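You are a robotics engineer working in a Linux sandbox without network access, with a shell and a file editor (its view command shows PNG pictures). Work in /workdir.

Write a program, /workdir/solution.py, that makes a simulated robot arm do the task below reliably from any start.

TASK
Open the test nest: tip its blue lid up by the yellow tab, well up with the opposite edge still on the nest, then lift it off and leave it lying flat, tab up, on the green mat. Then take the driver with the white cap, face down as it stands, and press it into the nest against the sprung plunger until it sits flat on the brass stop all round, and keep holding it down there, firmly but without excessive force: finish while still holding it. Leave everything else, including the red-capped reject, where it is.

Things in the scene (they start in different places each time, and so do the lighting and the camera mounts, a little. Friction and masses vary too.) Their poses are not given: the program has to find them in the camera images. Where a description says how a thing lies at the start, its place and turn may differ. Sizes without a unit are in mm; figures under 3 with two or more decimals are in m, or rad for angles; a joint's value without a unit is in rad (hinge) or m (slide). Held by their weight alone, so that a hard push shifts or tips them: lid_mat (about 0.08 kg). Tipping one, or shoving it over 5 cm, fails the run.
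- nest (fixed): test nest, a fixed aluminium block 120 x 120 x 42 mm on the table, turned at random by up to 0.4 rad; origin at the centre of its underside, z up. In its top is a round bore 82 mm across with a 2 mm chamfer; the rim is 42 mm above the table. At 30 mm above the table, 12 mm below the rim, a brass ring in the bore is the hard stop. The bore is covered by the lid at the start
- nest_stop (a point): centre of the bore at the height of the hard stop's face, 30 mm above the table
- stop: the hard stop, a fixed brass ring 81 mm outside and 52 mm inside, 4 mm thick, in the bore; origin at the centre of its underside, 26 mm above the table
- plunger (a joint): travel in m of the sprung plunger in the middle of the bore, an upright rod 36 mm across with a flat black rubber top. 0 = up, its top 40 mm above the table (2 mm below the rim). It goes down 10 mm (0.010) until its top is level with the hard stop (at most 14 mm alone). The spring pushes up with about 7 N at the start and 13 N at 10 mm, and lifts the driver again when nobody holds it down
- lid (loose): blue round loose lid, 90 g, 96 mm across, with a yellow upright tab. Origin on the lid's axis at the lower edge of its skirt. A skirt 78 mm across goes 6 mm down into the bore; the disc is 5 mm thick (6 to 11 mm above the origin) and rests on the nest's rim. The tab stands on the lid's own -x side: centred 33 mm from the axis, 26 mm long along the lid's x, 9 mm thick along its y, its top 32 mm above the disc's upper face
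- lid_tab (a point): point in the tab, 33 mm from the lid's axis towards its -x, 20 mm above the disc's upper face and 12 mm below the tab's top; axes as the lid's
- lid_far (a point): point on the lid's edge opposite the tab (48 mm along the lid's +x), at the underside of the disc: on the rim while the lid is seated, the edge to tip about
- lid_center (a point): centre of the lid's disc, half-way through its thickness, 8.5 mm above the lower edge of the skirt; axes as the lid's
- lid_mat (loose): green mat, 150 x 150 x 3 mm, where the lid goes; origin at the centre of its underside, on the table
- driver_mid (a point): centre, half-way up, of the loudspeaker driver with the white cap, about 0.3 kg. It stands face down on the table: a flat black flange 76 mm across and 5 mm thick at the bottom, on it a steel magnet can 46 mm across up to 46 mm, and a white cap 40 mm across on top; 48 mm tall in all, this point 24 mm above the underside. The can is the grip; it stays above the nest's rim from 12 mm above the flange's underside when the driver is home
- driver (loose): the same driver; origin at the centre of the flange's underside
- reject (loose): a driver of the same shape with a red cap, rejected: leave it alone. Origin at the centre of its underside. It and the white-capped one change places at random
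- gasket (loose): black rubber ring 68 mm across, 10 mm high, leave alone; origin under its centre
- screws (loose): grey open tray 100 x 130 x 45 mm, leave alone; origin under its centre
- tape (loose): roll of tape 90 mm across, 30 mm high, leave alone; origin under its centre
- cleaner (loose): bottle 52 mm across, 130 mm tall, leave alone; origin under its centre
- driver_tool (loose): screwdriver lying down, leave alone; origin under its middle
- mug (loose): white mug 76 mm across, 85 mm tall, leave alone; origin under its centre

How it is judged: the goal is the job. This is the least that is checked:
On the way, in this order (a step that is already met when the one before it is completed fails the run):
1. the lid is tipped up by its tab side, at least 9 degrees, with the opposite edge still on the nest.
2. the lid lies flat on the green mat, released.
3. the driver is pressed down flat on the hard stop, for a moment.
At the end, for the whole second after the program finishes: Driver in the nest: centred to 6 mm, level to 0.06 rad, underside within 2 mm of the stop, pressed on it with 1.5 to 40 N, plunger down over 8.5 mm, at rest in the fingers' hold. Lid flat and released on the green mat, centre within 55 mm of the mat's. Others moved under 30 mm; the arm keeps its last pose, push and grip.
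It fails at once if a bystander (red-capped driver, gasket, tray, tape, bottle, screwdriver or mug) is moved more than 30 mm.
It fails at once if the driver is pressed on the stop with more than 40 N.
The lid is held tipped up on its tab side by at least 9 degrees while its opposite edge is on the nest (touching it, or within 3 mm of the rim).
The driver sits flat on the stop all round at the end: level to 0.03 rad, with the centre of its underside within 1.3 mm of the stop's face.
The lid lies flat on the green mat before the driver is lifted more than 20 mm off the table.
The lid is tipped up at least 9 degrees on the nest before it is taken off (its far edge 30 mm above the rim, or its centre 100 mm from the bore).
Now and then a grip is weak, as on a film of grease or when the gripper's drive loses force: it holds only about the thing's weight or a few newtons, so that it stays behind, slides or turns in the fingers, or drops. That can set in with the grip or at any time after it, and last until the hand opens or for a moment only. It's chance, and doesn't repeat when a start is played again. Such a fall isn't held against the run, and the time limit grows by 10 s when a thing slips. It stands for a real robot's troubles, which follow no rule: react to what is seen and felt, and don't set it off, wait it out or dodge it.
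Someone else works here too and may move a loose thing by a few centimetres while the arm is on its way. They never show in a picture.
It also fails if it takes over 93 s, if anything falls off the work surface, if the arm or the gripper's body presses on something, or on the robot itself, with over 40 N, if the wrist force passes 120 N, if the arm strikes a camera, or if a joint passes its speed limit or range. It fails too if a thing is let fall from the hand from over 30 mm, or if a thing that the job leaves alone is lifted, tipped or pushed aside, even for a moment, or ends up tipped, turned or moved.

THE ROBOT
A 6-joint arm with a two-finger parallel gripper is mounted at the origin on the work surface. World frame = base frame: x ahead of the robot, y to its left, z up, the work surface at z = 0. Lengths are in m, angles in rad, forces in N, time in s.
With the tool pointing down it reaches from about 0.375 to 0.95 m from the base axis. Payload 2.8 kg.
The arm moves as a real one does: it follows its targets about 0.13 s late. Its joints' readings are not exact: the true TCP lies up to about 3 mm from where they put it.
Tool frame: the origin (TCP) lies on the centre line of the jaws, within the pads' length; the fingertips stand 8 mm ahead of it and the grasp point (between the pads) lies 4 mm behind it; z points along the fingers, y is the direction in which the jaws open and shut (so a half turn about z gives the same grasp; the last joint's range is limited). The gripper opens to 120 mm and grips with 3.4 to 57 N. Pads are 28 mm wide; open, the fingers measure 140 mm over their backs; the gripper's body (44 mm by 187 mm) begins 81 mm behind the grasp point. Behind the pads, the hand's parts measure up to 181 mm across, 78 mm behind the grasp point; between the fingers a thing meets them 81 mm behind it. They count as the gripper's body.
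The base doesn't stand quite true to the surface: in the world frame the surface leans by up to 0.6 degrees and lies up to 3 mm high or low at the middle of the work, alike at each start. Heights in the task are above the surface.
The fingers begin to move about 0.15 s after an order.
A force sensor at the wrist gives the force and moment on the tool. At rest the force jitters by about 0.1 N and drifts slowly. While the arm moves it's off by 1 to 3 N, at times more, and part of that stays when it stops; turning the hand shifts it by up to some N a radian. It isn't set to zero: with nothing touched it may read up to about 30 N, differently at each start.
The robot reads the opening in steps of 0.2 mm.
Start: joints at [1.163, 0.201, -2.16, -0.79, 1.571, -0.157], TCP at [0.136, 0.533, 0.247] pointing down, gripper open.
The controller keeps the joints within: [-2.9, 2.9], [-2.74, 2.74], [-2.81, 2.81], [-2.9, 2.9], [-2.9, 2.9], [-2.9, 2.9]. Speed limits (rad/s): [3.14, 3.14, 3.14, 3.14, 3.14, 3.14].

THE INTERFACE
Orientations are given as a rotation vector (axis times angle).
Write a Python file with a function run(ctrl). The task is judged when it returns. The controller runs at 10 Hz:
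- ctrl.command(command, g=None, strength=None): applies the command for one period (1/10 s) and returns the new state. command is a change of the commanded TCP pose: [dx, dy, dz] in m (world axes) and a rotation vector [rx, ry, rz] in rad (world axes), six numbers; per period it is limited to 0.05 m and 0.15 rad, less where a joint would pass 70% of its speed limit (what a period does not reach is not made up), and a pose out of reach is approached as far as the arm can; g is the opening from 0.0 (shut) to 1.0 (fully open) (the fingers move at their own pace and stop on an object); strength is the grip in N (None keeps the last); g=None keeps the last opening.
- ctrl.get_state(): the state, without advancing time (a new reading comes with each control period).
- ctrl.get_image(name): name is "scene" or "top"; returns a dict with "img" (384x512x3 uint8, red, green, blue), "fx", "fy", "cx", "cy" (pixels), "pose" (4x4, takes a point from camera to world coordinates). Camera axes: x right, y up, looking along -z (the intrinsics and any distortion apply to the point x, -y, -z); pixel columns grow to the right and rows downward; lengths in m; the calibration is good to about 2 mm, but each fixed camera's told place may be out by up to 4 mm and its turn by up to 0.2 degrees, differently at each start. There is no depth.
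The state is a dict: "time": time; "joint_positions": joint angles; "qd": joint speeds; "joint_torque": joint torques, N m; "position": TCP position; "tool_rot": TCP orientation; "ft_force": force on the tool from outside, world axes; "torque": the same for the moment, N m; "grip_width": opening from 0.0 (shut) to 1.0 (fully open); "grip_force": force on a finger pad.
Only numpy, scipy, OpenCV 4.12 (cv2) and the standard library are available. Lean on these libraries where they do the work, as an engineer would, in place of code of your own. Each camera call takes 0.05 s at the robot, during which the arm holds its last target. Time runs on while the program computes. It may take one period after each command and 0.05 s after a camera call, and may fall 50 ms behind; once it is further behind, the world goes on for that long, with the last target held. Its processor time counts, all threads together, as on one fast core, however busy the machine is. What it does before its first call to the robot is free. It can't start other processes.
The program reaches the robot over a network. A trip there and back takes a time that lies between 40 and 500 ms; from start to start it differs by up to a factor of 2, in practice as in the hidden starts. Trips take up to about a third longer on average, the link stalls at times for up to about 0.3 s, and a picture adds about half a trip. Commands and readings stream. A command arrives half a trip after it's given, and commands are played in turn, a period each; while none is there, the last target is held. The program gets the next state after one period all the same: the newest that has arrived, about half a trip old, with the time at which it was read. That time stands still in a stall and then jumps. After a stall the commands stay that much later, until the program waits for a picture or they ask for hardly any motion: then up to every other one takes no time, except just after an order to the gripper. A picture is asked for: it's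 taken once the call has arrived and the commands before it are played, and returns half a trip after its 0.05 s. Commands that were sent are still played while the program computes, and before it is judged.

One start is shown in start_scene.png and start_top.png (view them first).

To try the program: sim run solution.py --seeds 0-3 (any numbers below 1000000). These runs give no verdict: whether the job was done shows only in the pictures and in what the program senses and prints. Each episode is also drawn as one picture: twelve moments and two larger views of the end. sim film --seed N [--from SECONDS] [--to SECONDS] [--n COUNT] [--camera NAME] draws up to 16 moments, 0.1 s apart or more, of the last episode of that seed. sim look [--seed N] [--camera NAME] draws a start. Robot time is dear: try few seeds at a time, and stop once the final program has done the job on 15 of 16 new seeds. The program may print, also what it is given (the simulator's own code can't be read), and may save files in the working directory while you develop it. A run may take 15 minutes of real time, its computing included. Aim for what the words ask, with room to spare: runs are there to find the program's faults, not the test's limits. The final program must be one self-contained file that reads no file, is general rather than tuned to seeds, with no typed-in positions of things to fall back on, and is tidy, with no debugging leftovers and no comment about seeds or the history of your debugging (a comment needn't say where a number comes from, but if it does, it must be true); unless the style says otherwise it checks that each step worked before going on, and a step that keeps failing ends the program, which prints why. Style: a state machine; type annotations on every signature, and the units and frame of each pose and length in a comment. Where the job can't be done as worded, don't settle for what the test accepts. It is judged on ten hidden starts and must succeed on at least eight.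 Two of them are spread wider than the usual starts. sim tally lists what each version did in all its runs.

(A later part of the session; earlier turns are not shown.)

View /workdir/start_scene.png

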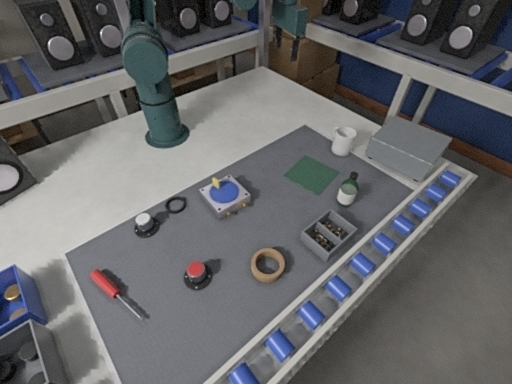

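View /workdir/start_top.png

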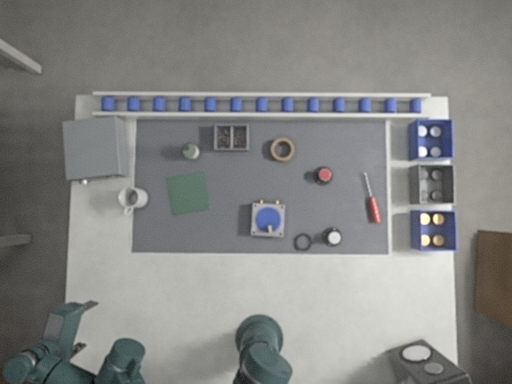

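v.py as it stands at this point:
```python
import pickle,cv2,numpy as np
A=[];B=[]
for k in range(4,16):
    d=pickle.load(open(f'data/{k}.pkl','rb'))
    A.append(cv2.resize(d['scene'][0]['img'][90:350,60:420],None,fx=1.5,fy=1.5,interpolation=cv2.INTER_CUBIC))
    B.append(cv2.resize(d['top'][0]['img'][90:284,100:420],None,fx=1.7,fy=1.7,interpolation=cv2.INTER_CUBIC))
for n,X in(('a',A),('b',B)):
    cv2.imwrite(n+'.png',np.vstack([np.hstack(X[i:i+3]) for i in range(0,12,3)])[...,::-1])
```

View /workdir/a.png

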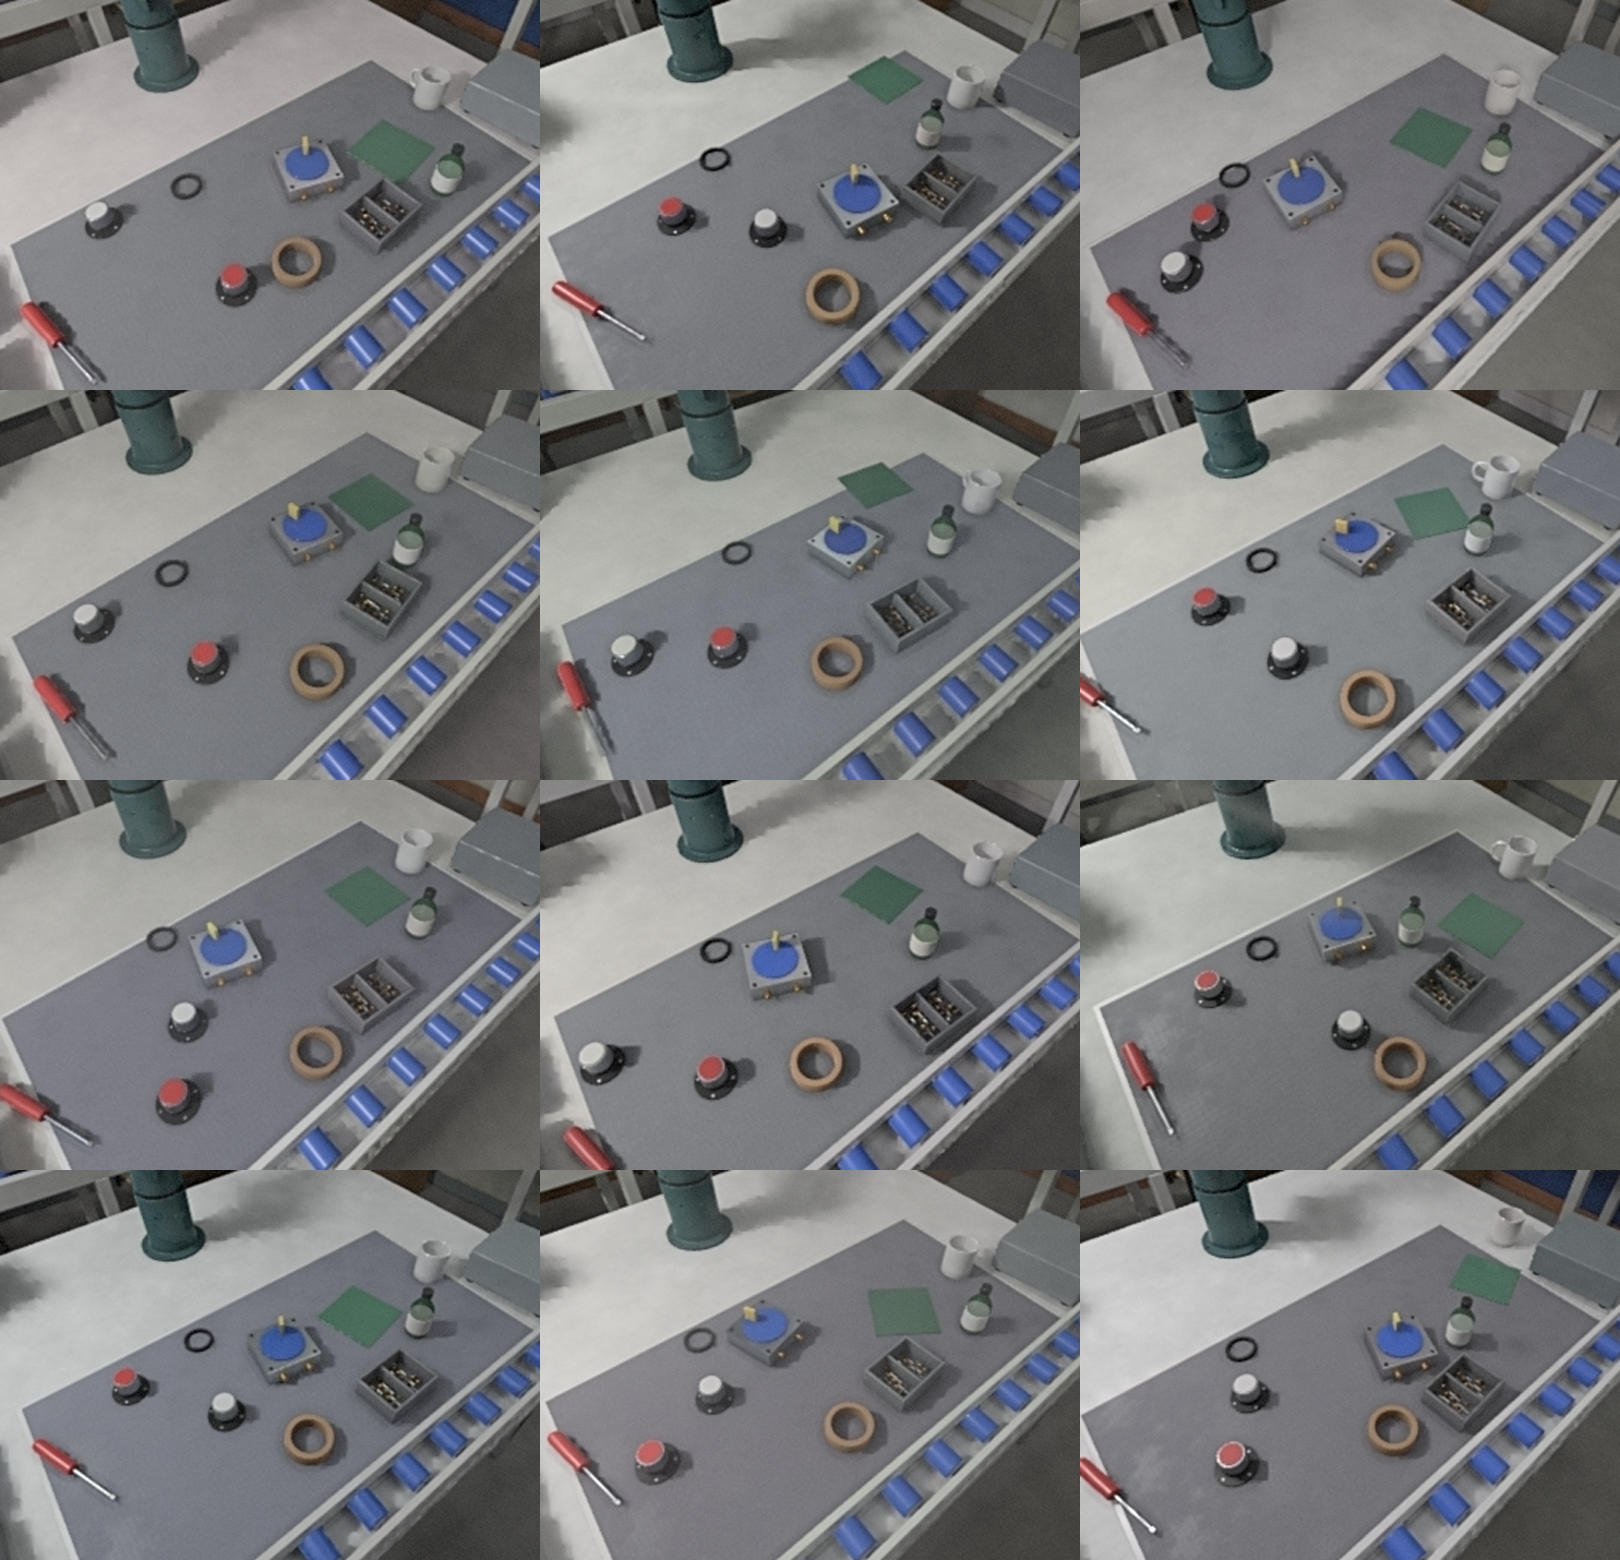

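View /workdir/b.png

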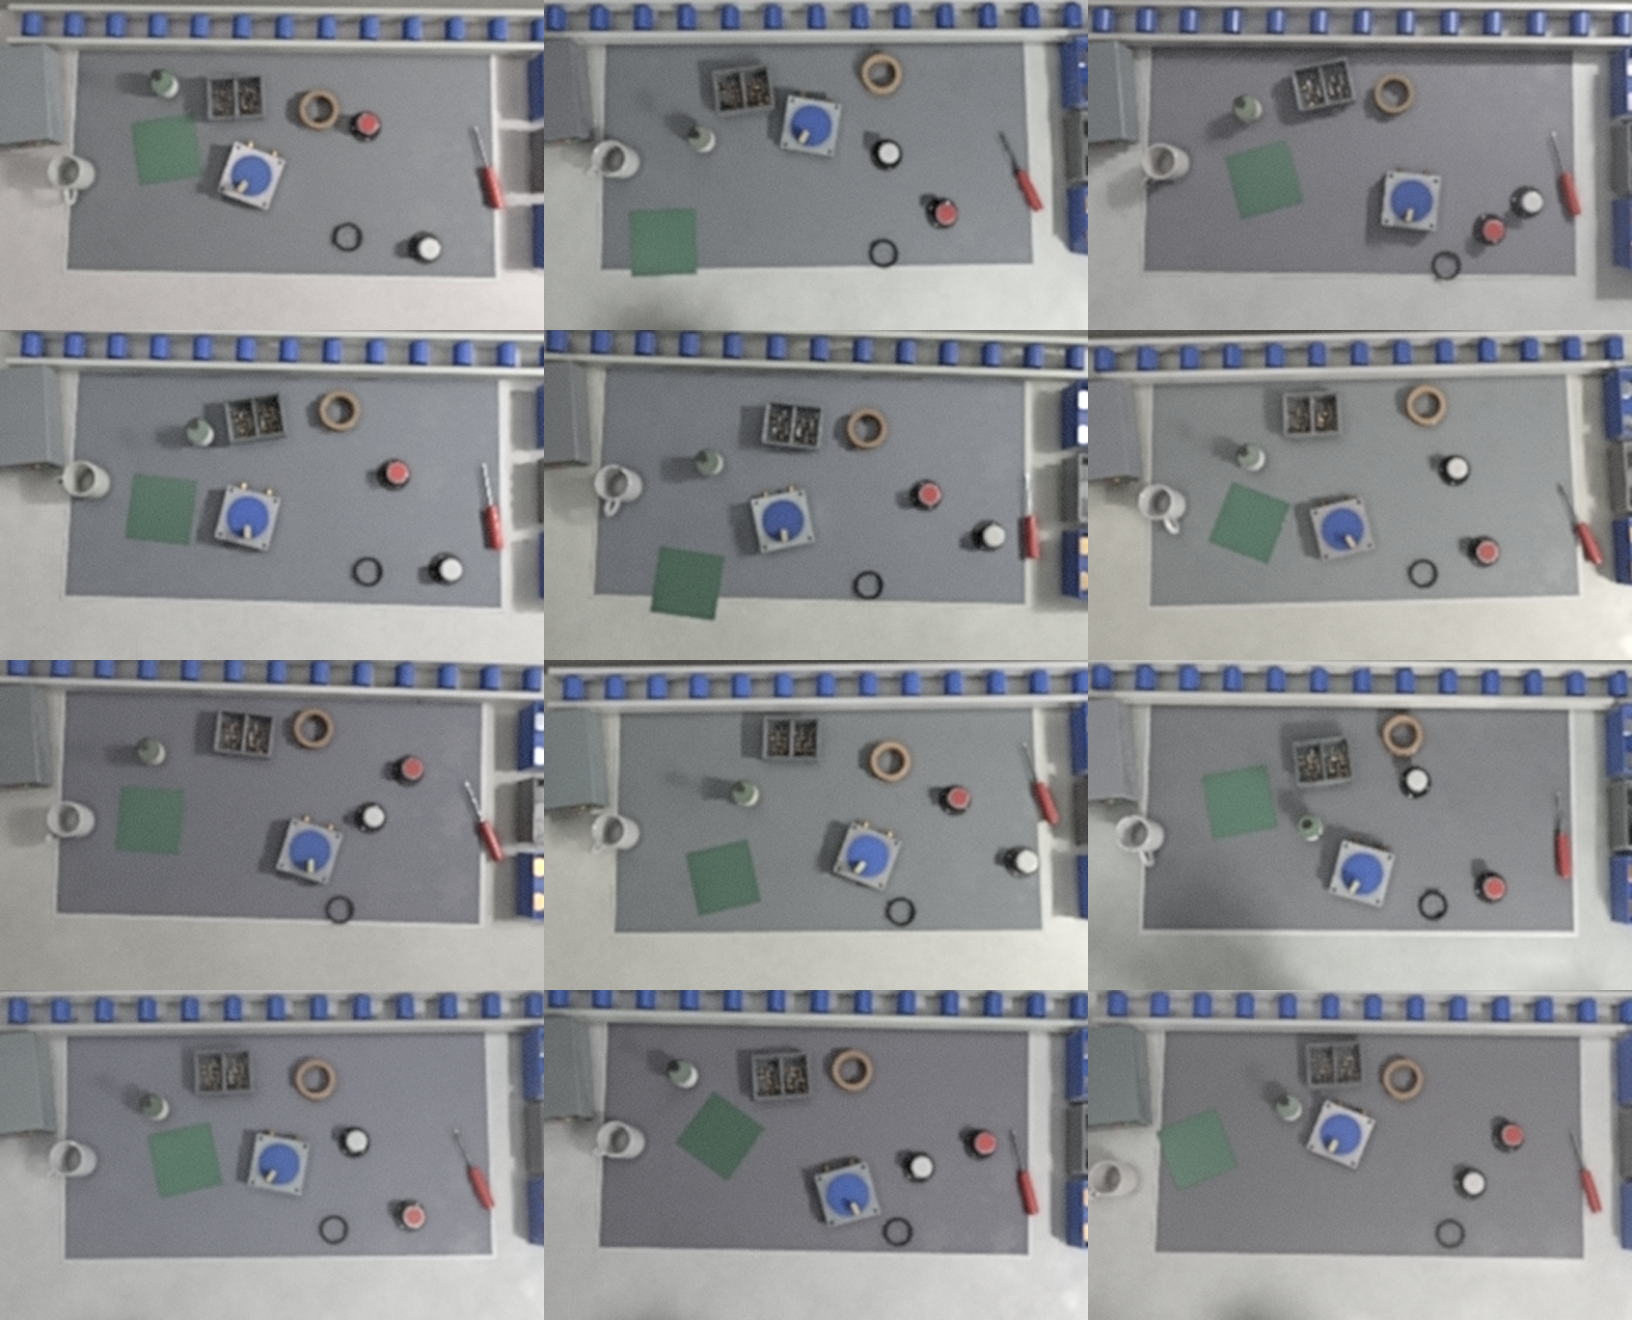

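```bash
cd /workdir; ls data; cat > vis.py <<'E'
from __future__ import annotations

from dataclasses import dataclass
from enum import Enum, auto
from typing import Any, Callable, Sequence

import cv2
import numpy as np
from scipy import ndimage
from scipy.optimize import least_squares
from scipy.sparse import coo_matrix
from scipy.sparse.csgraph import dijkstra
from scipy.spatial.transform import Rotation

Array = np.ndarray
cv2.setNumThreads(1)

CELL = 0.0025
GRID_X = np.arange(0.20, 0.95, CELL)
GRID_Y = np.arange(-0.60, 0.60, CELL)
GRID = np.stack(np.meshgrid(GRID_X, GRID_Y, indexing="ij"), axis=-1)

class View:
    def __init__(self, shot, shift=np.zeros(3)):
        self.img = shot["img"].astype(np.float32)
        self.origin = shot["pose"][:3, 3] + shift
        k = np.array([[shot["fx"], 0, shot["cx"]], [0, shot["fy"], shot["cy"]], [0, 0, 1]])
        self.matrix = k @ np.diag([1.0, -1.0, -1.0]) @ shot["pose"][:3, :3].T
    def project(self, points):
        rays = (points - self.origin) @ self.matrix.T
        return rays[..., :2] / rays[..., 2:]
    def plan(self, z, img=None):
        corner = np.array([GRID_X[0], GRID_Y[0], z]) - self.origin
        h = self.matrix @ np.column_stack([[0, CELL, 0], [CELL, 0, 0], corner])
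        return cv2.warpPerspective(self.img if img is None else img, h, (len(GRID_Y), len(GRID_X)),
                                   flags=cv2.INTER_LINEAR | cv2.WARP_INVERSE_MAP, borderMode=cv2.BORDER_REPLICATE)
def ring_mean(m, inner, outer):
    n = int(outer / CELL)
    r = np.hypot(*np.mgrid[-n:n + 1, -n:n + 1]) * CELL
    k = ((r >= inner) & (r <= outer)).astype(np.float32)
    return cv2.filter2D(m.astype(np.float32), -1, k / k.sum())
def peak(s):
    i = np.unravel_index(np.argmax(s), s.shape)
    return GRID[i].copy(), float(s[i])
def tint(img, c):
    o = np.delete(img, c, axis=-1).max(axis=-1)
    return (img[..., c] - o) / (img[..., c] + 20)
E
cat > v.py <<'E'
from vis import *
import pickle
T=[]
for k in range(16):
    d=pickle.load(open(f'data/{k}.pkl','rb'))
    V=[View(d[n][0]) for n in('top','scene')]
    s=[];c=[]
    for v in V:
        b=tint(v.plan(.047),2)>.2
        s.append(ring_mean(b,0,.046)-ring_mean(b,.058,.075))
        w=np.log(v.img.min(-1)+10); m=np.log(v.img.max(-1)+10)
        c.append(ring_mean(v.plan(.048,w),0,.017)-ring_mean(v.plan(.005,m),.026,.037))
    p,sc=peak(np.min(s,0)); q,sq=peak(np.min(c,0))
    cc=np.min(c,0).copy(); cc[np.linalg.norm(GRID-q,axis=-1)<.04]=-1
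    print(k,p,sc,q,sq,peak(cc),[peak(x) for x in c])
    t=[]
    for P in(np.r_[p,.055],np.r_[q,.025]):
      for v in V:
        u=v.project(P).astype(int)
        t.append(cv2.resize(v.img[u[1]-25:u[1]+25,u[0]-25:u[0]+25],None,fx=4,fy=4,interpolation=cv2.INTER_NEAREST))
    T.append(np.hstack(t))
cv2.imwrite('a.png',np.vstack([np.hstack(T[i:i+2]) for i in range(0,16,2)])[...,::-1])
E
python3 v.py
```

View /workdir/a.png

```text
0.pkl
1.pkl
10.pkl
11.pkl
12.pkl
13.pkl
14.pkl
15.pkl
2.pkl
3.pkl
4.pkl
5.pkl
6.pkl
7.pkl
8.pkl
9.pkl
0 [ 0.6375 -0.1225] 0.8110383749008179 [ 0.5475 -0.275 ] 0.7526750564575195 (array([0.5875, 0.3875]), 0.2849106788635254) [(array([ 0.5525, -0.2775]), 0.8977522850036621), (array([ 0.5425, -0.2725]), 0.7760939598083496)]
1 [0.5775 0.1375] 0.8063610792160034 [ 0.515 -0.37 ] 0.6089916229248047 (array([ 0.37  , -0.1325]), 0.4048128128051758) [(array([ 0.5075, -0.3775]), 0.9241466522216797), (array([ 0.37  , -0.1425]), 0.8451905250549316)]
2 [ 0.56  -0.025] 0.8821328282356262 [ 0.665  -0.1875] 0.871063232421875 (array([ 0.415, -0.18 ]), 0.3592371940612793) [(array([ 0.67  , -0.1925]), 0.975797176361084), (array([ 0.6575, -0.185 ]), 0.9259371757507324)]
3 [ 0.485  -0.1075] 0.8297474384307861 [ 0.3925 -0.235 ] 0.8759341239929199 (array([ 0.3275, -0.1425]), 0.43398141860961914) [(array([ 0.39  , -0.2375]), 0.9041652679443359), (array([ 0.3925, -0.23  ]), 1.0195693969726562)]
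4 [0.5425 0.0675] 0.7848456501960754 [ 0.385 -0.335] 0.8243603706359863 (array([ 0.4025, -0.155 ]), 0.3448314666748047) [(array([ 0.3825, -0.3375]), 0.8578715324401855), (array([ 0.385 , -0.3325]), 0.8243875503540039)]
5 [0.6425 0.015 ] 0.8475210666656494 [ 0.5825 -0.1625] 1.0105204582214355 (array([ 0.3525, -0.145 ]), 0.3386654853820801) [(array([ 0.58  , -0.1625]), 1.1023459434509277), (array([ 0.5825, -0.1625]), 1.0105204582214355)]
6 [ 0.4875 -0.115 ] 0.8241347074508667 [ 0.49   -0.3925] 0.6860203742980957 (array([ 0.9475, -0.26  ]), 0.4125509262084961) [(array([ 0.49  , -0.3925]), 0.6860203742980957), (array([ 0.49 , -0.385]), 0.9273371696472168)]
7 [0.51 0.08] 0.8868101239204407 [ 0.405  -0.3725] 0.7974081039428711 (array([ 0.3925, -0.1925]), 0.3807811737060547) [(array([ 0.405, -0.38 ]), 0.867917537689209), (array([ 0.405, -0.37 ]), 0.86767578125)]
8 [0.505  0.0675] 0.799812912940979 [ 0.4775 -0.41  ] 0.74383544921875 (array([ 0.3575, -0.1275]), 0.4336833953857422) [(array([ 0.4775, -0.4175]), 0.8047037124633789), (array([ 0.485 , -0.4075]), 0.8162064552307129)]
9 [0.4925 0.05  ] 0.8568755984306335 [ 0.625  -0.2175] 0.8407778739929199 (array([ 0.9475, -0.2625]), 0.384920597076416) [(array([ 0.6275, -0.22  ]), 0.9140820503234863), (array([ 0.62 , -0.215]), 0.9168052673339844)]
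10 [ 0.485 -0.09 ] 0.842843770980835 [ 0.57   -0.2325] 0.7422595024108887 (array([ 0.9475, -0.2825]), 0.30490875244140625) [(array([ 0.5675, -0.2375]), 0.8856635093688965), (array([ 0.57, -0.23]), 0.7423553466796875)]
11 [ 0.4925 -0.095 ] 0.8681010007858276 [ 0.4775 -0.4625] 0.6600208282470703 (array([ 0.3625, -0.1675]), 0.3944244384765625) [(array([ 0.4775, -0.4625]), 0.6600208282470703), (array([ 0.48 , -0.455]), 0.9842000007629395)]
12 [ 0.4575 -0.005 ] 0.8269410729408264 [ 0.67   -0.1275] 0.9319014549255371 (array([ 0.3825, -0.1625]), 0.4187431335449219) [(array([ 0.67  , -0.1275]), 0.9451069831848145), (array([ 0.67  , -0.1275]), 0.9319014549255371)]
13 [ 0.5375 -0.0025] 0.8316183090209961 [ 0.59   -0.1825] 0.8458142280578613 (array([ 0.9475, -0.2725]), 0.27609872817993164) [(array([ 0.59  , -0.1825]), 0.8458142280578613), (array([ 0.5875, -0.18  ]), 0.9754209518432617)]
14 [ 0.455  -0.0675] 0.8924227952957153 [ 0.5225 -0.2375] 0.7298216819763184 (array([ 0.3675, -0.1875]), 0.3321990966796875) [(array([ 0.52, -0.24]), 0.9392905235290527), (array([ 0.5225, -0.2375]), 0.7298216819763184)]
15 [0.5975 0.0725] 0.8119738101959229 [ 0.4925 -0.235 ] 0.7586493492126465 (array([ 0.375 , -0.1825]), 0.253511905670166) [(array([ 0.4925, -0.235 ]), 0.7586493492126465), (array([ 0.495, -0.235]), 0.8627657890319824)]
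[ WARN:0@2.027] global loadsave.cpp:1063 imwrite_ Unsupported depth image for selected encoder is fallbacked to CV_8U.
```

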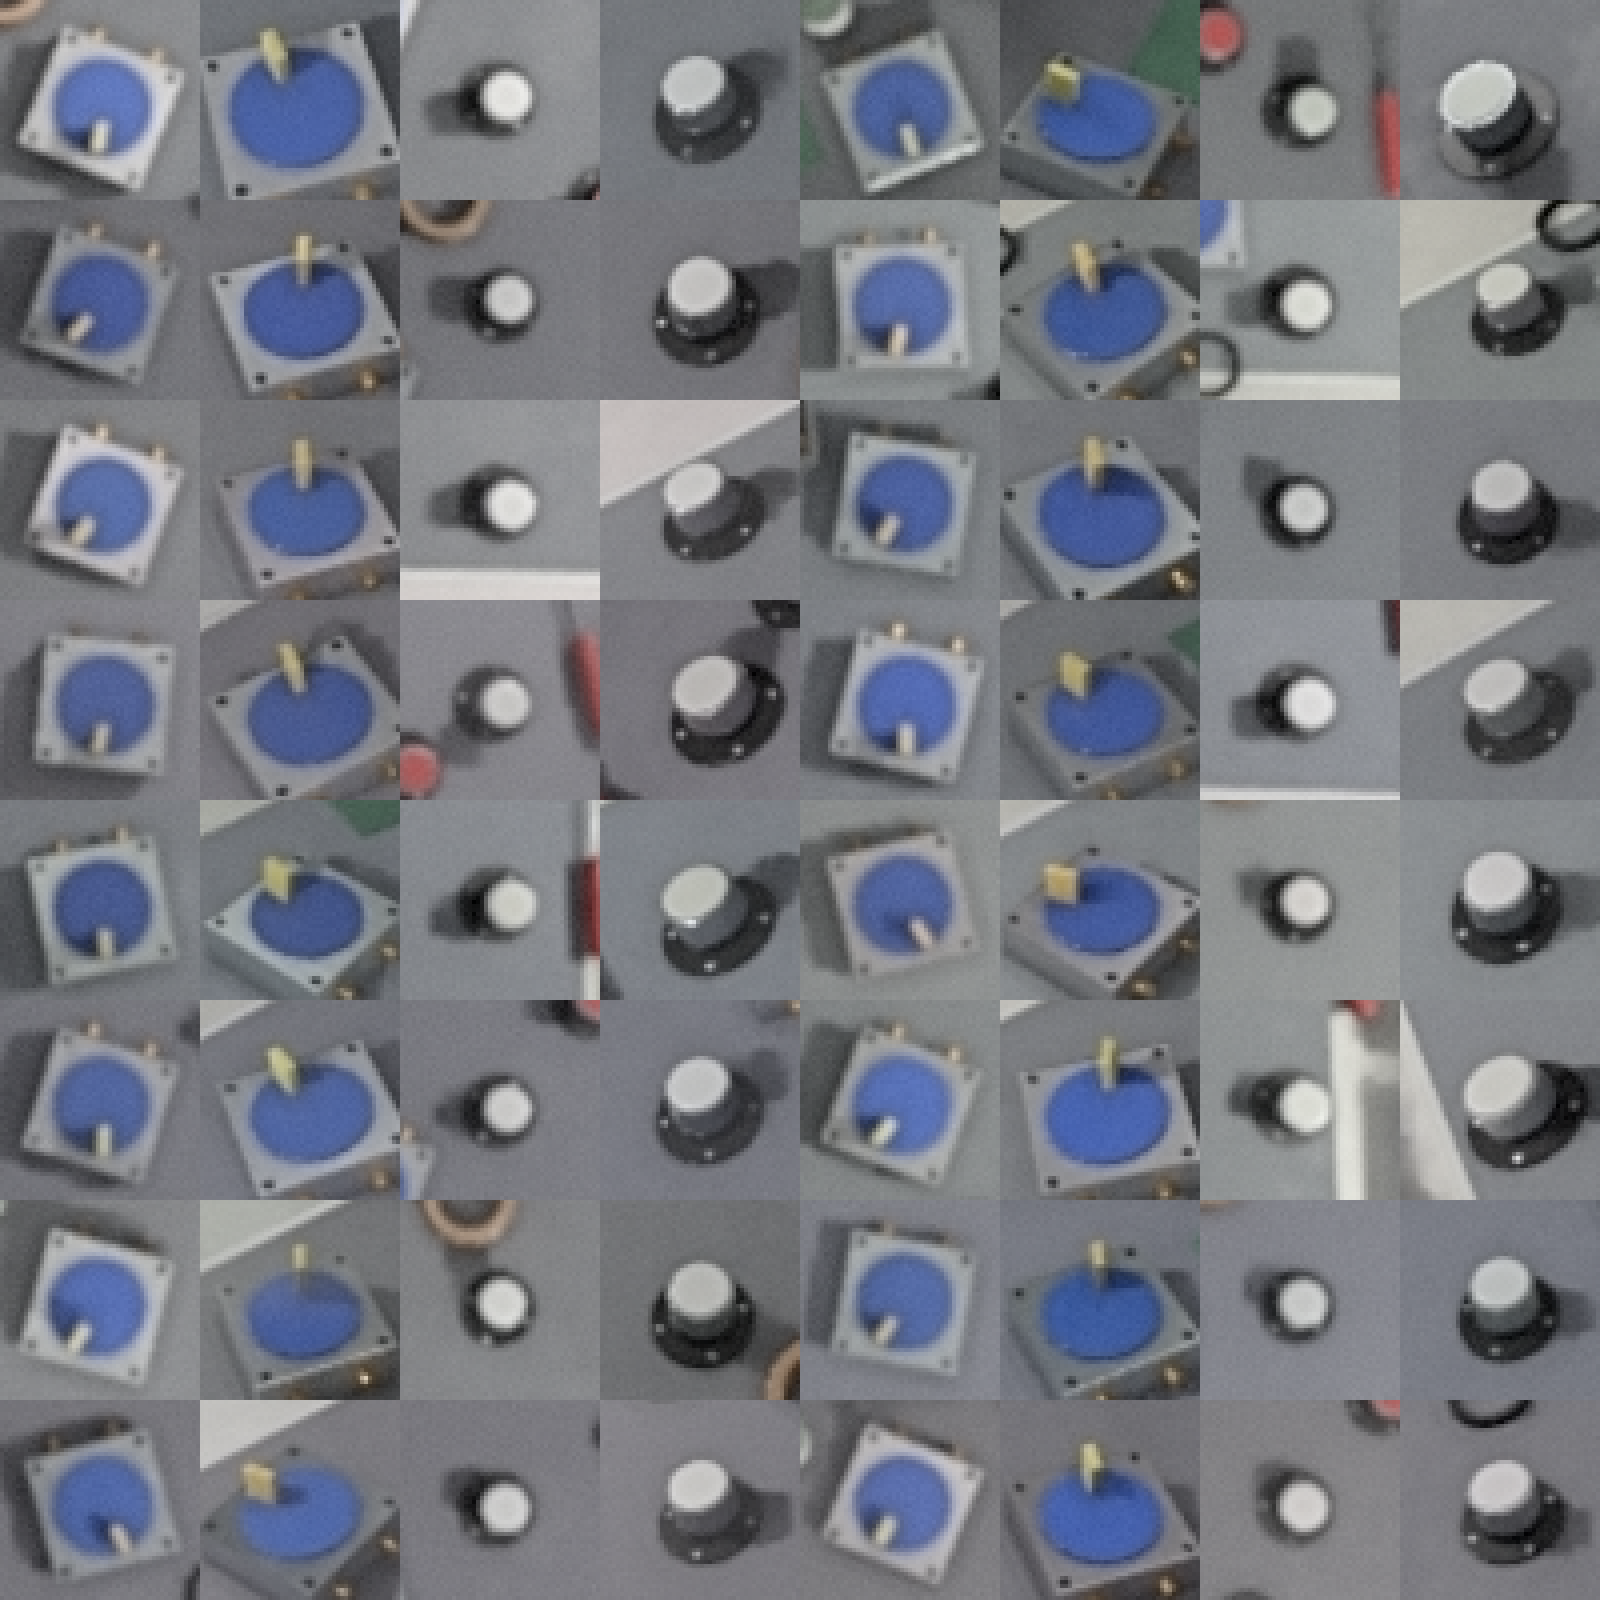

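```bash
cd /workdir; cat >> vis.py <<'E'

def cylinder(radius, low, high):
    a = np.linspace(0, 2 * np.pi, 40, endpoint=False)
    return np.array([[radius * np.cos(t), radius * np.sin(t), z] for z in (low, high) for t in a])
def box(xs, ys, zs):
    return np.array([[x, y, z] for x in xs for y in ys for z in zs])
LID_MODEL = [cylinder(.048, .006, .011), cylinder(.048, .011, .011),
             box((-.046, -.020), (-.0045, .0045), (.011, .043)), box((-.046, -.020), (-.0045, .0045), (.043,))]
DRIVER_MODEL = [cylinder(.038, 0, .005), cylinder(.023, .005, .046), cylinder(.023, .046, .046), cylinder(.020, .046, .048)]
class Patch:
    FINE = 6
    def __init__(self, view, parts):
        self.view = view
        uv = view.project(np.vstack(parts))
        size = np.array(view.img.shape[1::-1])
        self.low = np.clip(uv.min(0).astype(int) - 6, 0, size - 8)
        high = np.clip(uv.max(0).astype(int) + 8, self.low + 8, size)
        self.size = high - self.low
        crop = view.img[self.low[1]:high[1], self.low[0]:high[0]]
        self.keep = ndimage.binary_dilation(self.cover(parts)[..., 0] < .5, iterations=3)
        rgb = crop[self.keep]
        grey = rgb.mean(1, keepdims=True)
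        self.colours = rgb - 0.6 * grey
    def cover(self, parts):
        labels = np.zeros(self.size[::-1] * self.FINE, np.uint8)
        for i, part in enumerate(parts):
            uv = (self.view.project(part) - self.low + .5) * self.FINE - .5
            cv2.fillConvexPoly(labels, cv2.convexHull(np.round(uv * 16).astype(np.int32)), i + 1, shift=4)
        return np.dstack([cv2.GaussianBlur(cv2.resize((labels == i).astype(np.float32), tuple(self.size), interpolation=cv2.INTER_AREA), (0, 0), 0.7) for i in range(len(parts) + 1)])
    def residual(self, parts):
        a = self.cover(parts)[self.keep].astype(float)
        paint = np.linalg.solve(a.T @ a + 1e-3 * np.eye(a.shape[1]), a.T @ self.colours)
        return (a @ paint - self.colours).ravel()
def fit(views, place, guess, steps):
    p = np.array(guess, float); steps=np.array(steps)
    for _ in range(2):
        patches = [Patch(v, place(p)) for v in views]
        def res(q): return np.concatenate([x.residual(place(q)) for x in patches])
        def jac(q): return np.column_stack([(res(q + d) - res(q - d)) / (2 * d.sum()) for d in np.diag(steps)])
        p = least_squares(res, p, jac, x_scale=steps, loss="soft_l1", f_scale=8, max_nfev=8, ftol=1e-3).x
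    return p
def lid_parts(p):
    r = Rotation.from_euler("z", p[2]).as_matrix()
    return [m @ r.T + [p[0], p[1], .036] for m in LID_MODEL]
E
cat > v.py <<'E'
from vis import *
import pickle,time
np.set_printoptions(precision=1,suppress=True,linewidth=200)
D=[]
for k in range(16):
    d=pickle.load(open(f'data/{k}.pkl','rb'))
    V=[View(d[n][0]) for n in('top','scene')]
    s=[];c=[];t=time.process_time()
    for v in V:
        b=tint(v.plan(.047),2)>.2
        s.append(ring_mean(b,0,.046)-ring_mean(b,.058,.075))
        w=np.log(v.img.min(-1)+10); m=np.log(v.img.max(-1)+10)
        c.append(ring_mean(v.plan(.048,w),0,.017)-ring_mean(v.plan(.005,m),.026,.037))
    p,sc=peak(np.min(s,0)); q,sq=peak(np.min(c,0))
    L=[];Q=[];M=[]
    for v,ss in zip(V,s):
        p1,_=peak(ss*(np.linalg.norm(GRID-p,axis=-1)<.02))
        ys=np.linspace(-np.pi,np.pi,72,endpoint=False)
        pts=np.array([[[p1[0]-r*np.cos(y),p1[1]-r*np.sin(y),z] for r in(.025,.033,.041) for z in (.065,.077)] for y in ys])
        uv=v.project(pts); yl=v.img[...,0]+v.img[...,1]-1.7*v.img[...,2]
        y=ys[np.argmax(ndimage.map_coordinates(yl,[uv[...,1],uv[...,0]],order=1).mean(1))]
        L.append(fit([v],lid_parts,[*p1,y],[.001,.001,.03]))
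        Q.append(fit([v],lambda p:[m+[p[0],p[1],0] for m in DRIVER_MODEL],q,[.001,.001]))
        g=(tint(cv2.GaussianBlur(v.plan(.003),(0,0),1),1)>.09).astype(np.uint8)
        cs,_=cv2.findContours(g,cv2.RETR_EXTERNAL,cv2.CHAIN_APPROX_SIMPLE); r=cv2.minAreaRect(max(cs,key=cv2.contourArea)); M.append(np.r_[r[0][::-1],r[1]]*2.5)
    D.append(np.r_[(L[0]-L[1])*[1e3,1e3,57.3],(Q[0]-Q[1])*1e3])
    print(k,L[0]*[1e3,1e3,57.3],Q[0]*1e3,D[-1],(M[0]-M[1])[:2],M[0][2:],M[1][2:],round(time.process_time()-t,2))
print(np.mean(D,0),np.std(D,0))
E
OMP_NUM_THREADS=1 python3 v.py
```

```text
0 [ 637.3 -120.6   -7.8] [ 550.8 -271.9] [6.1 3.3 1.9 7.6 2.6] [ 5.3 -2.2] [135.6 137. ] [129.3 126.6] 0.19
1 [572.  139.6  15.8] [ 506.  -370.5] [-6.2  9.3 -1.2 -7.2  7.4] [-10.4  10.9] [139.8 140.5] [147.6 144.2] 0.19
2 [560.  -23.3 -38. ] [ 665.  -187.5] [ 2.2  1.   0.4  4.  -1. ] [ 2.5 -1.2] [133.5 134.3] [137.3 134.8] 0.17
3 [ 484.1 -107.6  -10. ] [ 392.6 -232. ] [-1.7 -0.1  0.8  0.6 -3.1] [-2.3  0.4] [135.4 135.1] [143.8 143.2] 0.18
4 [541.8  68.2 -36.4] [ 384.3 -333.4] [-1.7 -1.4 -3.6  0.6  0.7] [-0.4 -1.6] [135.3 134.8] [139.2 137.4] 0.18
5 [641.4  16.1 -31. ] [ 578.1 -159.3] [-3.3  3.2 -2.7 -1.9  2.1] [-0.5  3.9] [135.2 133. ] [140.4 138.3] 0.19
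6 [ 487.8 -114.7   -9.7] [ 489.3 -387.1] [-4.4 -1.2  2.4 -1.3 -2.5] [-40.9  22. ] [63.7 60. ] [135.3 132.6] 0.19
7 [507.   79.7   4.2] [ 405.4 -371.8] [-2.6 -1.8 -0.4  2.1 -1.8] [-18.5   3.6] [118.9  93.8] [127.4 131.3] 0.18
8 [500.3  69.8   8. ] [ 478.  -407.9] [-7.4  1.  -3.8 -4.9  0.5] [-8.7  6.2] [139.1 136.3] [135.5 131.4] 0.19
9 [492.8  50.1  29.6] [ 625.9 -216. ] [ 7.4  0.3 -3.3  6.2 -0.4] [8.  0.5] [134.2 133.2] [130.1 125.3] 0.18
10 [483.1 -88.6   3.1] [ 565.5 -233.4] [-4.5 -1.1  1.2 -2.8 -2.6] [-5.1 -0.1] [124.  122.7] [127.1 128.7] 0.19
11 [491.3 -93.1 -36.3] [ 476.2 -453. ] [-3.2  3.1  1.9 -1.9  2.3] [-4.9  4.4] [133.8 134.2] [131.9 130.7] 0.19
12 [454.    0.  -30.2] [ 666.5 -125.2] [-7.5  6.9  3.4 -4.1  3.5] [-5.5  8.7] [134.8 134.8] [138.3 137.3] 0.18
13 [538.4  -1.5 -33.8] [ 589.5 -179.5] [2.6 2.8 0.3 3.5 0.6] [1.  3.3] [129.9 129.9] [139.7 137.8] 0.18
14 [452.5 -67.7  28.4] [ 518.7 -234.7] [-1.7  3.2  2.3 -1.6  1.2] [-3.2  2.1] [129.4 130.3] [126.1 121.5] 0.18
15 [596.6  72.9 -28.5] [ 491.4 -231. ] [-3.6  5.2 -2.2 -2.3  3. ] [-1.7 -2.4] [118.7 108.3] [135.9 130.6] 0.18
[-1.8  2.1 -0.2 -0.2  0.8] [4.2 3.  2.3 3.9 2.6]
```

```bash
cd /workdir; cat >> vis.py <<'E'
def greenness(img):
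    img = cv2.GaussianBlur(img, (0, 0), 0.8)
    g = (img[..., 1] - (img[..., 0] + img[..., 2]) / 2) / (img[..., 1] + 20)
    return g - np.median(g)
def square_kernel(side, yaw):
    n=45
    x,y=np.mgrid[-n:n+1,-n:n+1]*CELL
    d=np.maximum(abs(x*np.cos(yaw)+y*np.sin(yaw)),abs(-x*np.sin(yaw)+y*np.cos(yaw)))
    k=(d<=side/2).astype(np.float32)
    return k/k.sum()
E
cat > v.py <<'E'
from vis import *
import pickle,time
np.set_printoptions(precision=3,suppress=True,linewidth=200)
T=[];C=[]
for k in range(16):
    d=pickle.load(open(f'data/{k}.pkl','rb'))
    V=[View(d[n][0]) for n in('top','scene')]
    G=[greenness(v.img) for v in V]
    R=[]
    for v,g in zip(V,G):
        m=(v.plan(.003,g)>.08).astype(np.float32)
        R.append(max((peak(cv2.filter2D(m,-1,square_kernel(.15,y)))+(y,) for y in np.arange(0,np.pi/2,.13)),key=lambda r:r[1]))
    mat=R[0][0]; near=np.linalg.norm(GRID-mat,axis=-1)
    gv=[np.median(v.plan(.003,g)[near<.05]) for v,g in zip(V,G)]
    S=[]
    for v,g in zip(V,G):
        m=np.clip(v.plan(.09,g),0,.1); S.append(ring_mean(m,0,.02)-ring_mean(m,.038,.055))
    s=np.min(S,0); b,sb=peak(s); s[np.linalg.norm(GRID-b,axis=-1)<.04]=-1
    print(k,R[0][0],R[1][0],np.array([R[0][1],R[1][1]]),np.array(gv),'bottle',b,round(sb,3),peak(s))
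    t=[]
    for v in V:
        u=v.project(np.r_[b,.07]).astype(int)
        im=cv2.resize(v.img[u[1]-25:u[1]+25,u[0]-25:u[0]+25],None,fx=4,fy=4,interpolation=cv2.INTER_NEAREST)
        for z in(0,.09,.13):
            w=(v.project(np.r_[b,z])-u+25.5)*4; cv2.circle(im,tuple(int(x) for x in w),2,(255,0,0),-1)
        t.append(im)
    T.append(np.hstack(t))
    F=[]
    for v in V:
        sm=cv2.GaussianBlur(v.img,(0,0),.7); bg=cv2.medianBlur(v.img.astype(np.uint8),71).astype(np.float32)
        F.append(np.abs(np.log((sm+10)/(bg+10))).max(-1))
    m=np.max([np.min([v.plan(z,f) for v,f in zip(V,F)],0) for z in(.005,.025,.045)],0)>.2
    m=ndimage.binary_fill_holes(ndimage.binary_closing(m,iterations=2))
    im=V[0].plan(.01); im[m,0]=255; C.append(im[30:270,30:450])
cv2.imwrite('a.png',np.vstack([np.hstack(T[i:i+4]) for i in range(0,16,4)])[...,::-1].astype(np.uint8))
cv2.imwrite('b.png',np.vstack([np.hstack(C[i:i+4]) for i in range(0,16,4)])[...,::-1].astype(np.uint8))
E
OMP_NUM_THREADS=1 python3 v.py
```

View /workdir/a.png

View /workdir/b.png

```text
0 [0.423 0.19 ] [0.415 0.19 ] [0.956 0.968] [0.152 0.151] bottle [0.67 0.24] 0.061 (array([0.488, 0.19 ]), 0.049173712730407715)
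1 [0.565 0.32 ] [0.573 0.31 ] [0.959 0.953] [0.149 0.184] bottle [0.68  0.205] 0.047 (array([0.63 , 0.282]), 0.044472139328718185)
2 [0.395 0.195] [0.393 0.197] [0.928 0.944] [0.156 0.16 ] bottle [0.463 0.195] 0.055 (array([0.405, 0.125]), 0.05310061573982239)
3 [0.515 0.207] [0.515 0.205] [0.923 0.961] [0.136 0.176] bottle [0.67  0.235] 0.033 (array([0.563, 0.19 ]), 0.032637305557727814)
4 [0.608 0.272] [0.608 0.275] [0.925 0.985] [0.143 0.178] bottle [0.753 0.265] 0.072 (array([0.605, 0.205]), 0.033400215208530426)
5 [0.383 0.357] [0.383 0.352] [0.918 0.964] [0.143 0.189] bottle [0.423 0.302] 0.036 (array([0.61 , 0.257]), 0.03217637911438942)
6 [0.53  0.217] [0.538 0.222] [0.851 0.946] [0.119 0.169] bottle [0.685 0.247] 0.05 (array([0.585, 0.202]), 0.034194499254226685)
7 [0.523 0.282] [0.528 0.282] [0.917 0.939] [0.14  0.158] bottle [0.693 0.187] 0.055 (array([0.538, 0.217]), 0.03375161439180374)
8 [0.353 0.285] [0.36 0.28] [0.874 0.86 ] [0.134 0.138] bottle [0.405 0.237] 0.044 (array([0.625, 0.23 ]), 0.037293940782547)
9 [0.513 0.267] [0.508 0.267] [0.906 0.974] [0.136 0.157] bottle [0.518 0.19 ] 0.04 (array([0.563, 0.257]), 0.03895386680960655)
10 [0.543 0.282] [0.548 0.285] [0.873 0.932] [0.128 0.155] bottle [0.695 0.272] 0.037 (array([0.555, 0.215]), 0.0342688113451004)
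11 [0.443 0.242] [0.448 0.24 ] [0.933 0.971] [0.142 0.179] bottle [0.633 0.18 ] 0.061 (array([0.46 , 0.177]), 0.032614998519420624)
12 [0.62  0.285] [0.625 0.277] [0.9   0.927] [0.133 0.145] bottle [0.555 0.112] 0.053 (array([0.67 , 0.252]), 0.0343642458319664)
13 [0.553 0.217] [0.55  0.215] [0.921 0.968] [0.147 0.199] bottle [0.668 0.272] 0.046 (array([0.553, 0.152]), 0.034028321504592896)
14 [0.583 0.227] [0.585 0.225] [0.897 0.864] [0.144 0.122] bottle [0.583 0.147] 0.055 (array([0.635, 0.215]), 0.05232423171401024)
15 [0.558 0.415] [0.568 0.407] [0.866 0.977] [0.118 0.184] bottle [0.625 0.37 ] 0.045 (array([0.55, 0.33]), 0.042844098061323166)
```

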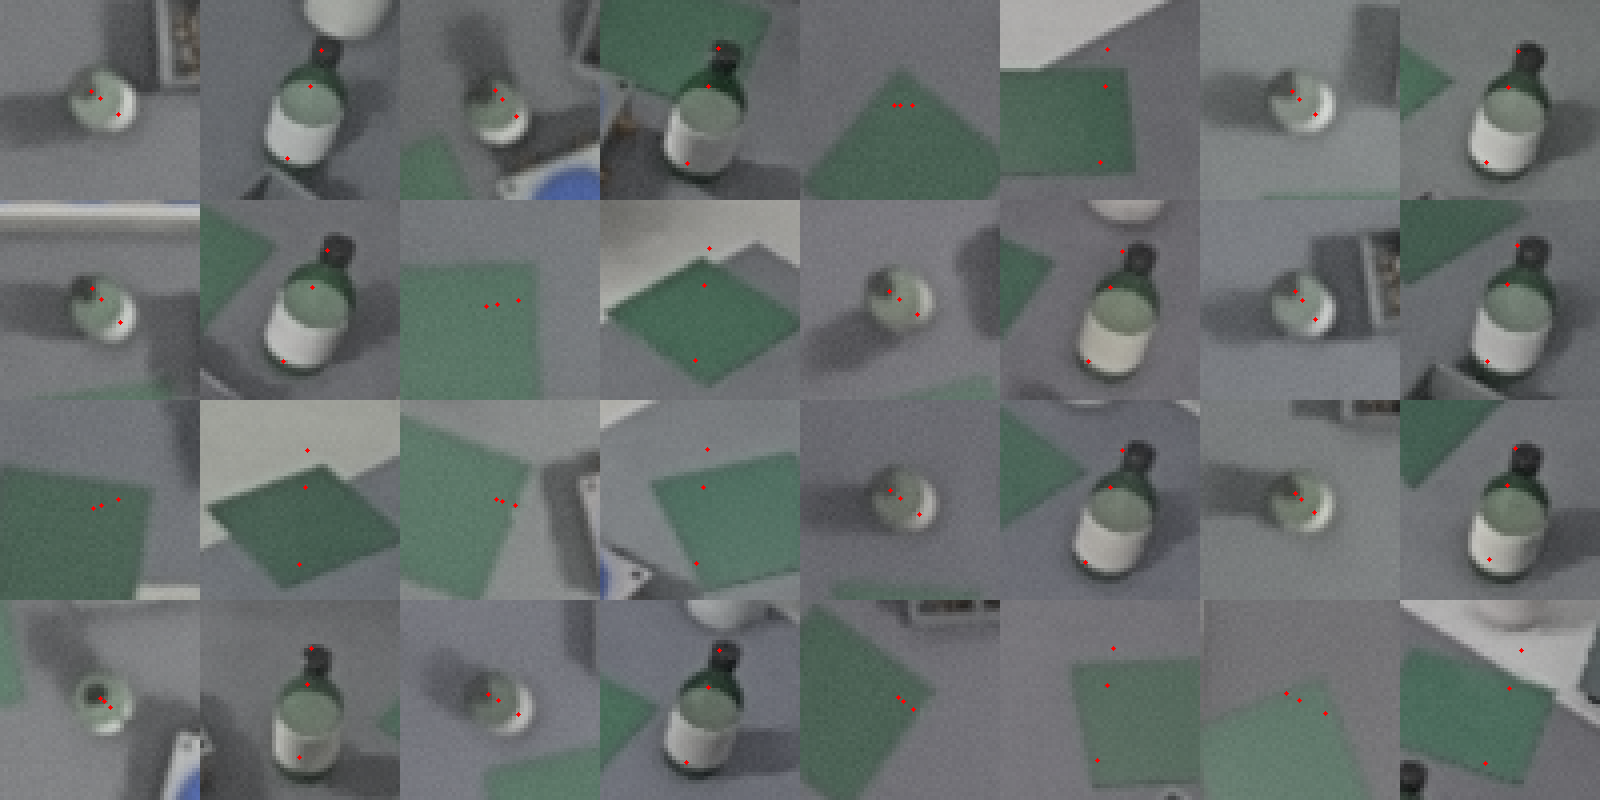

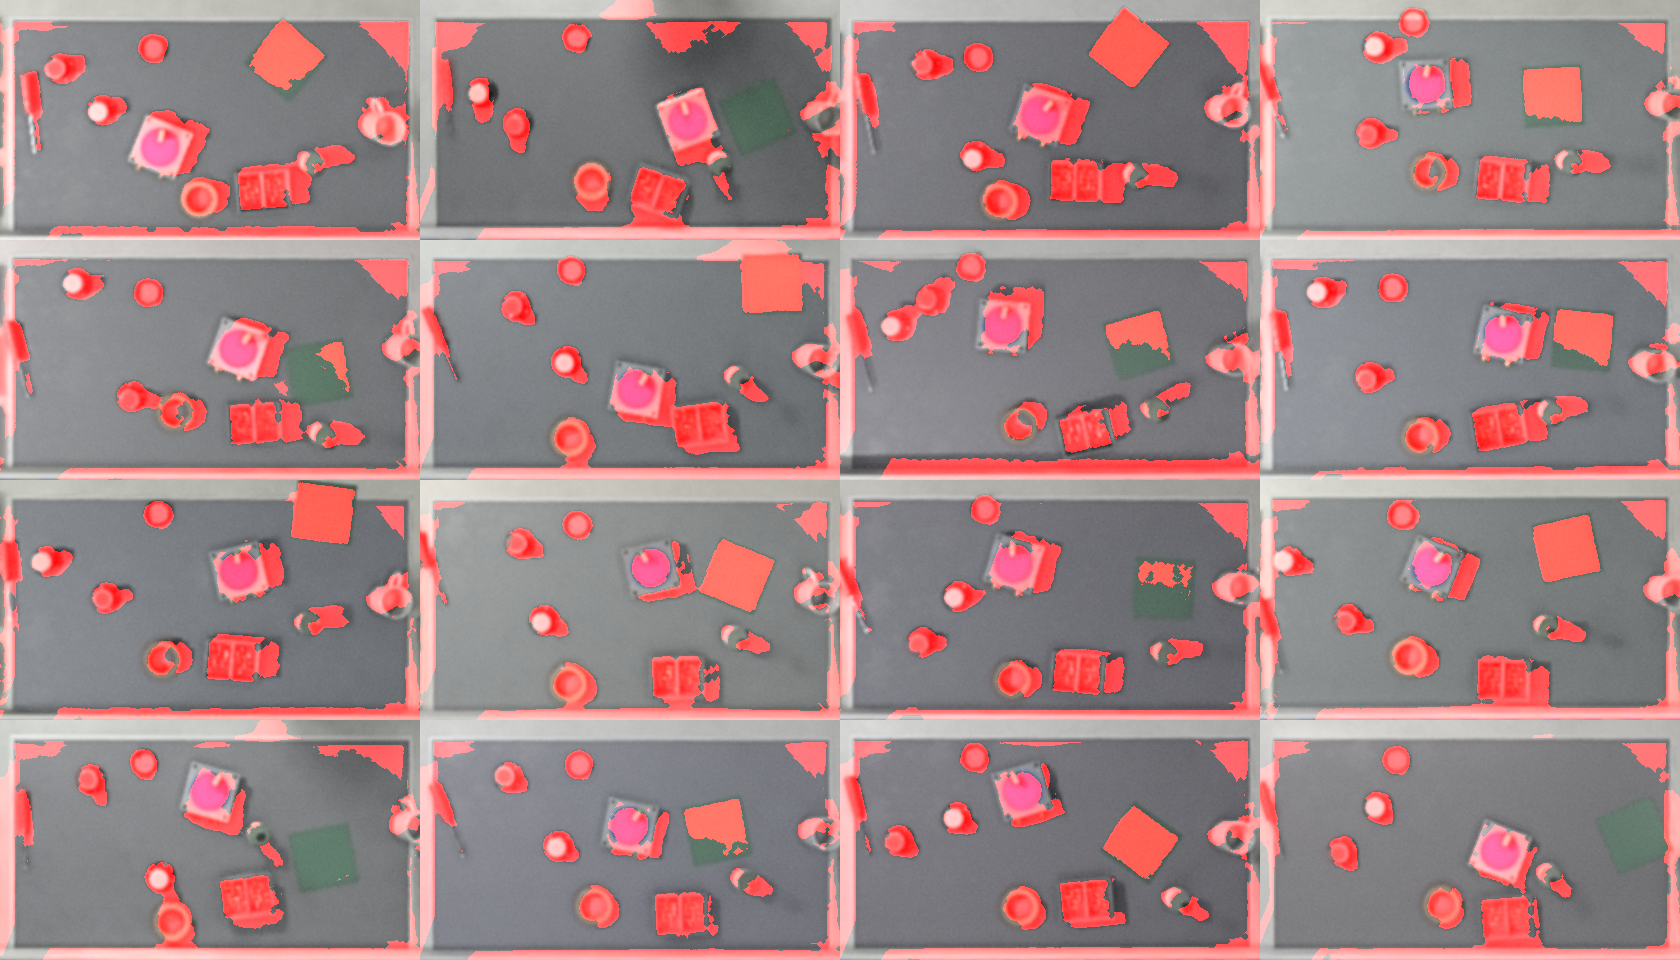

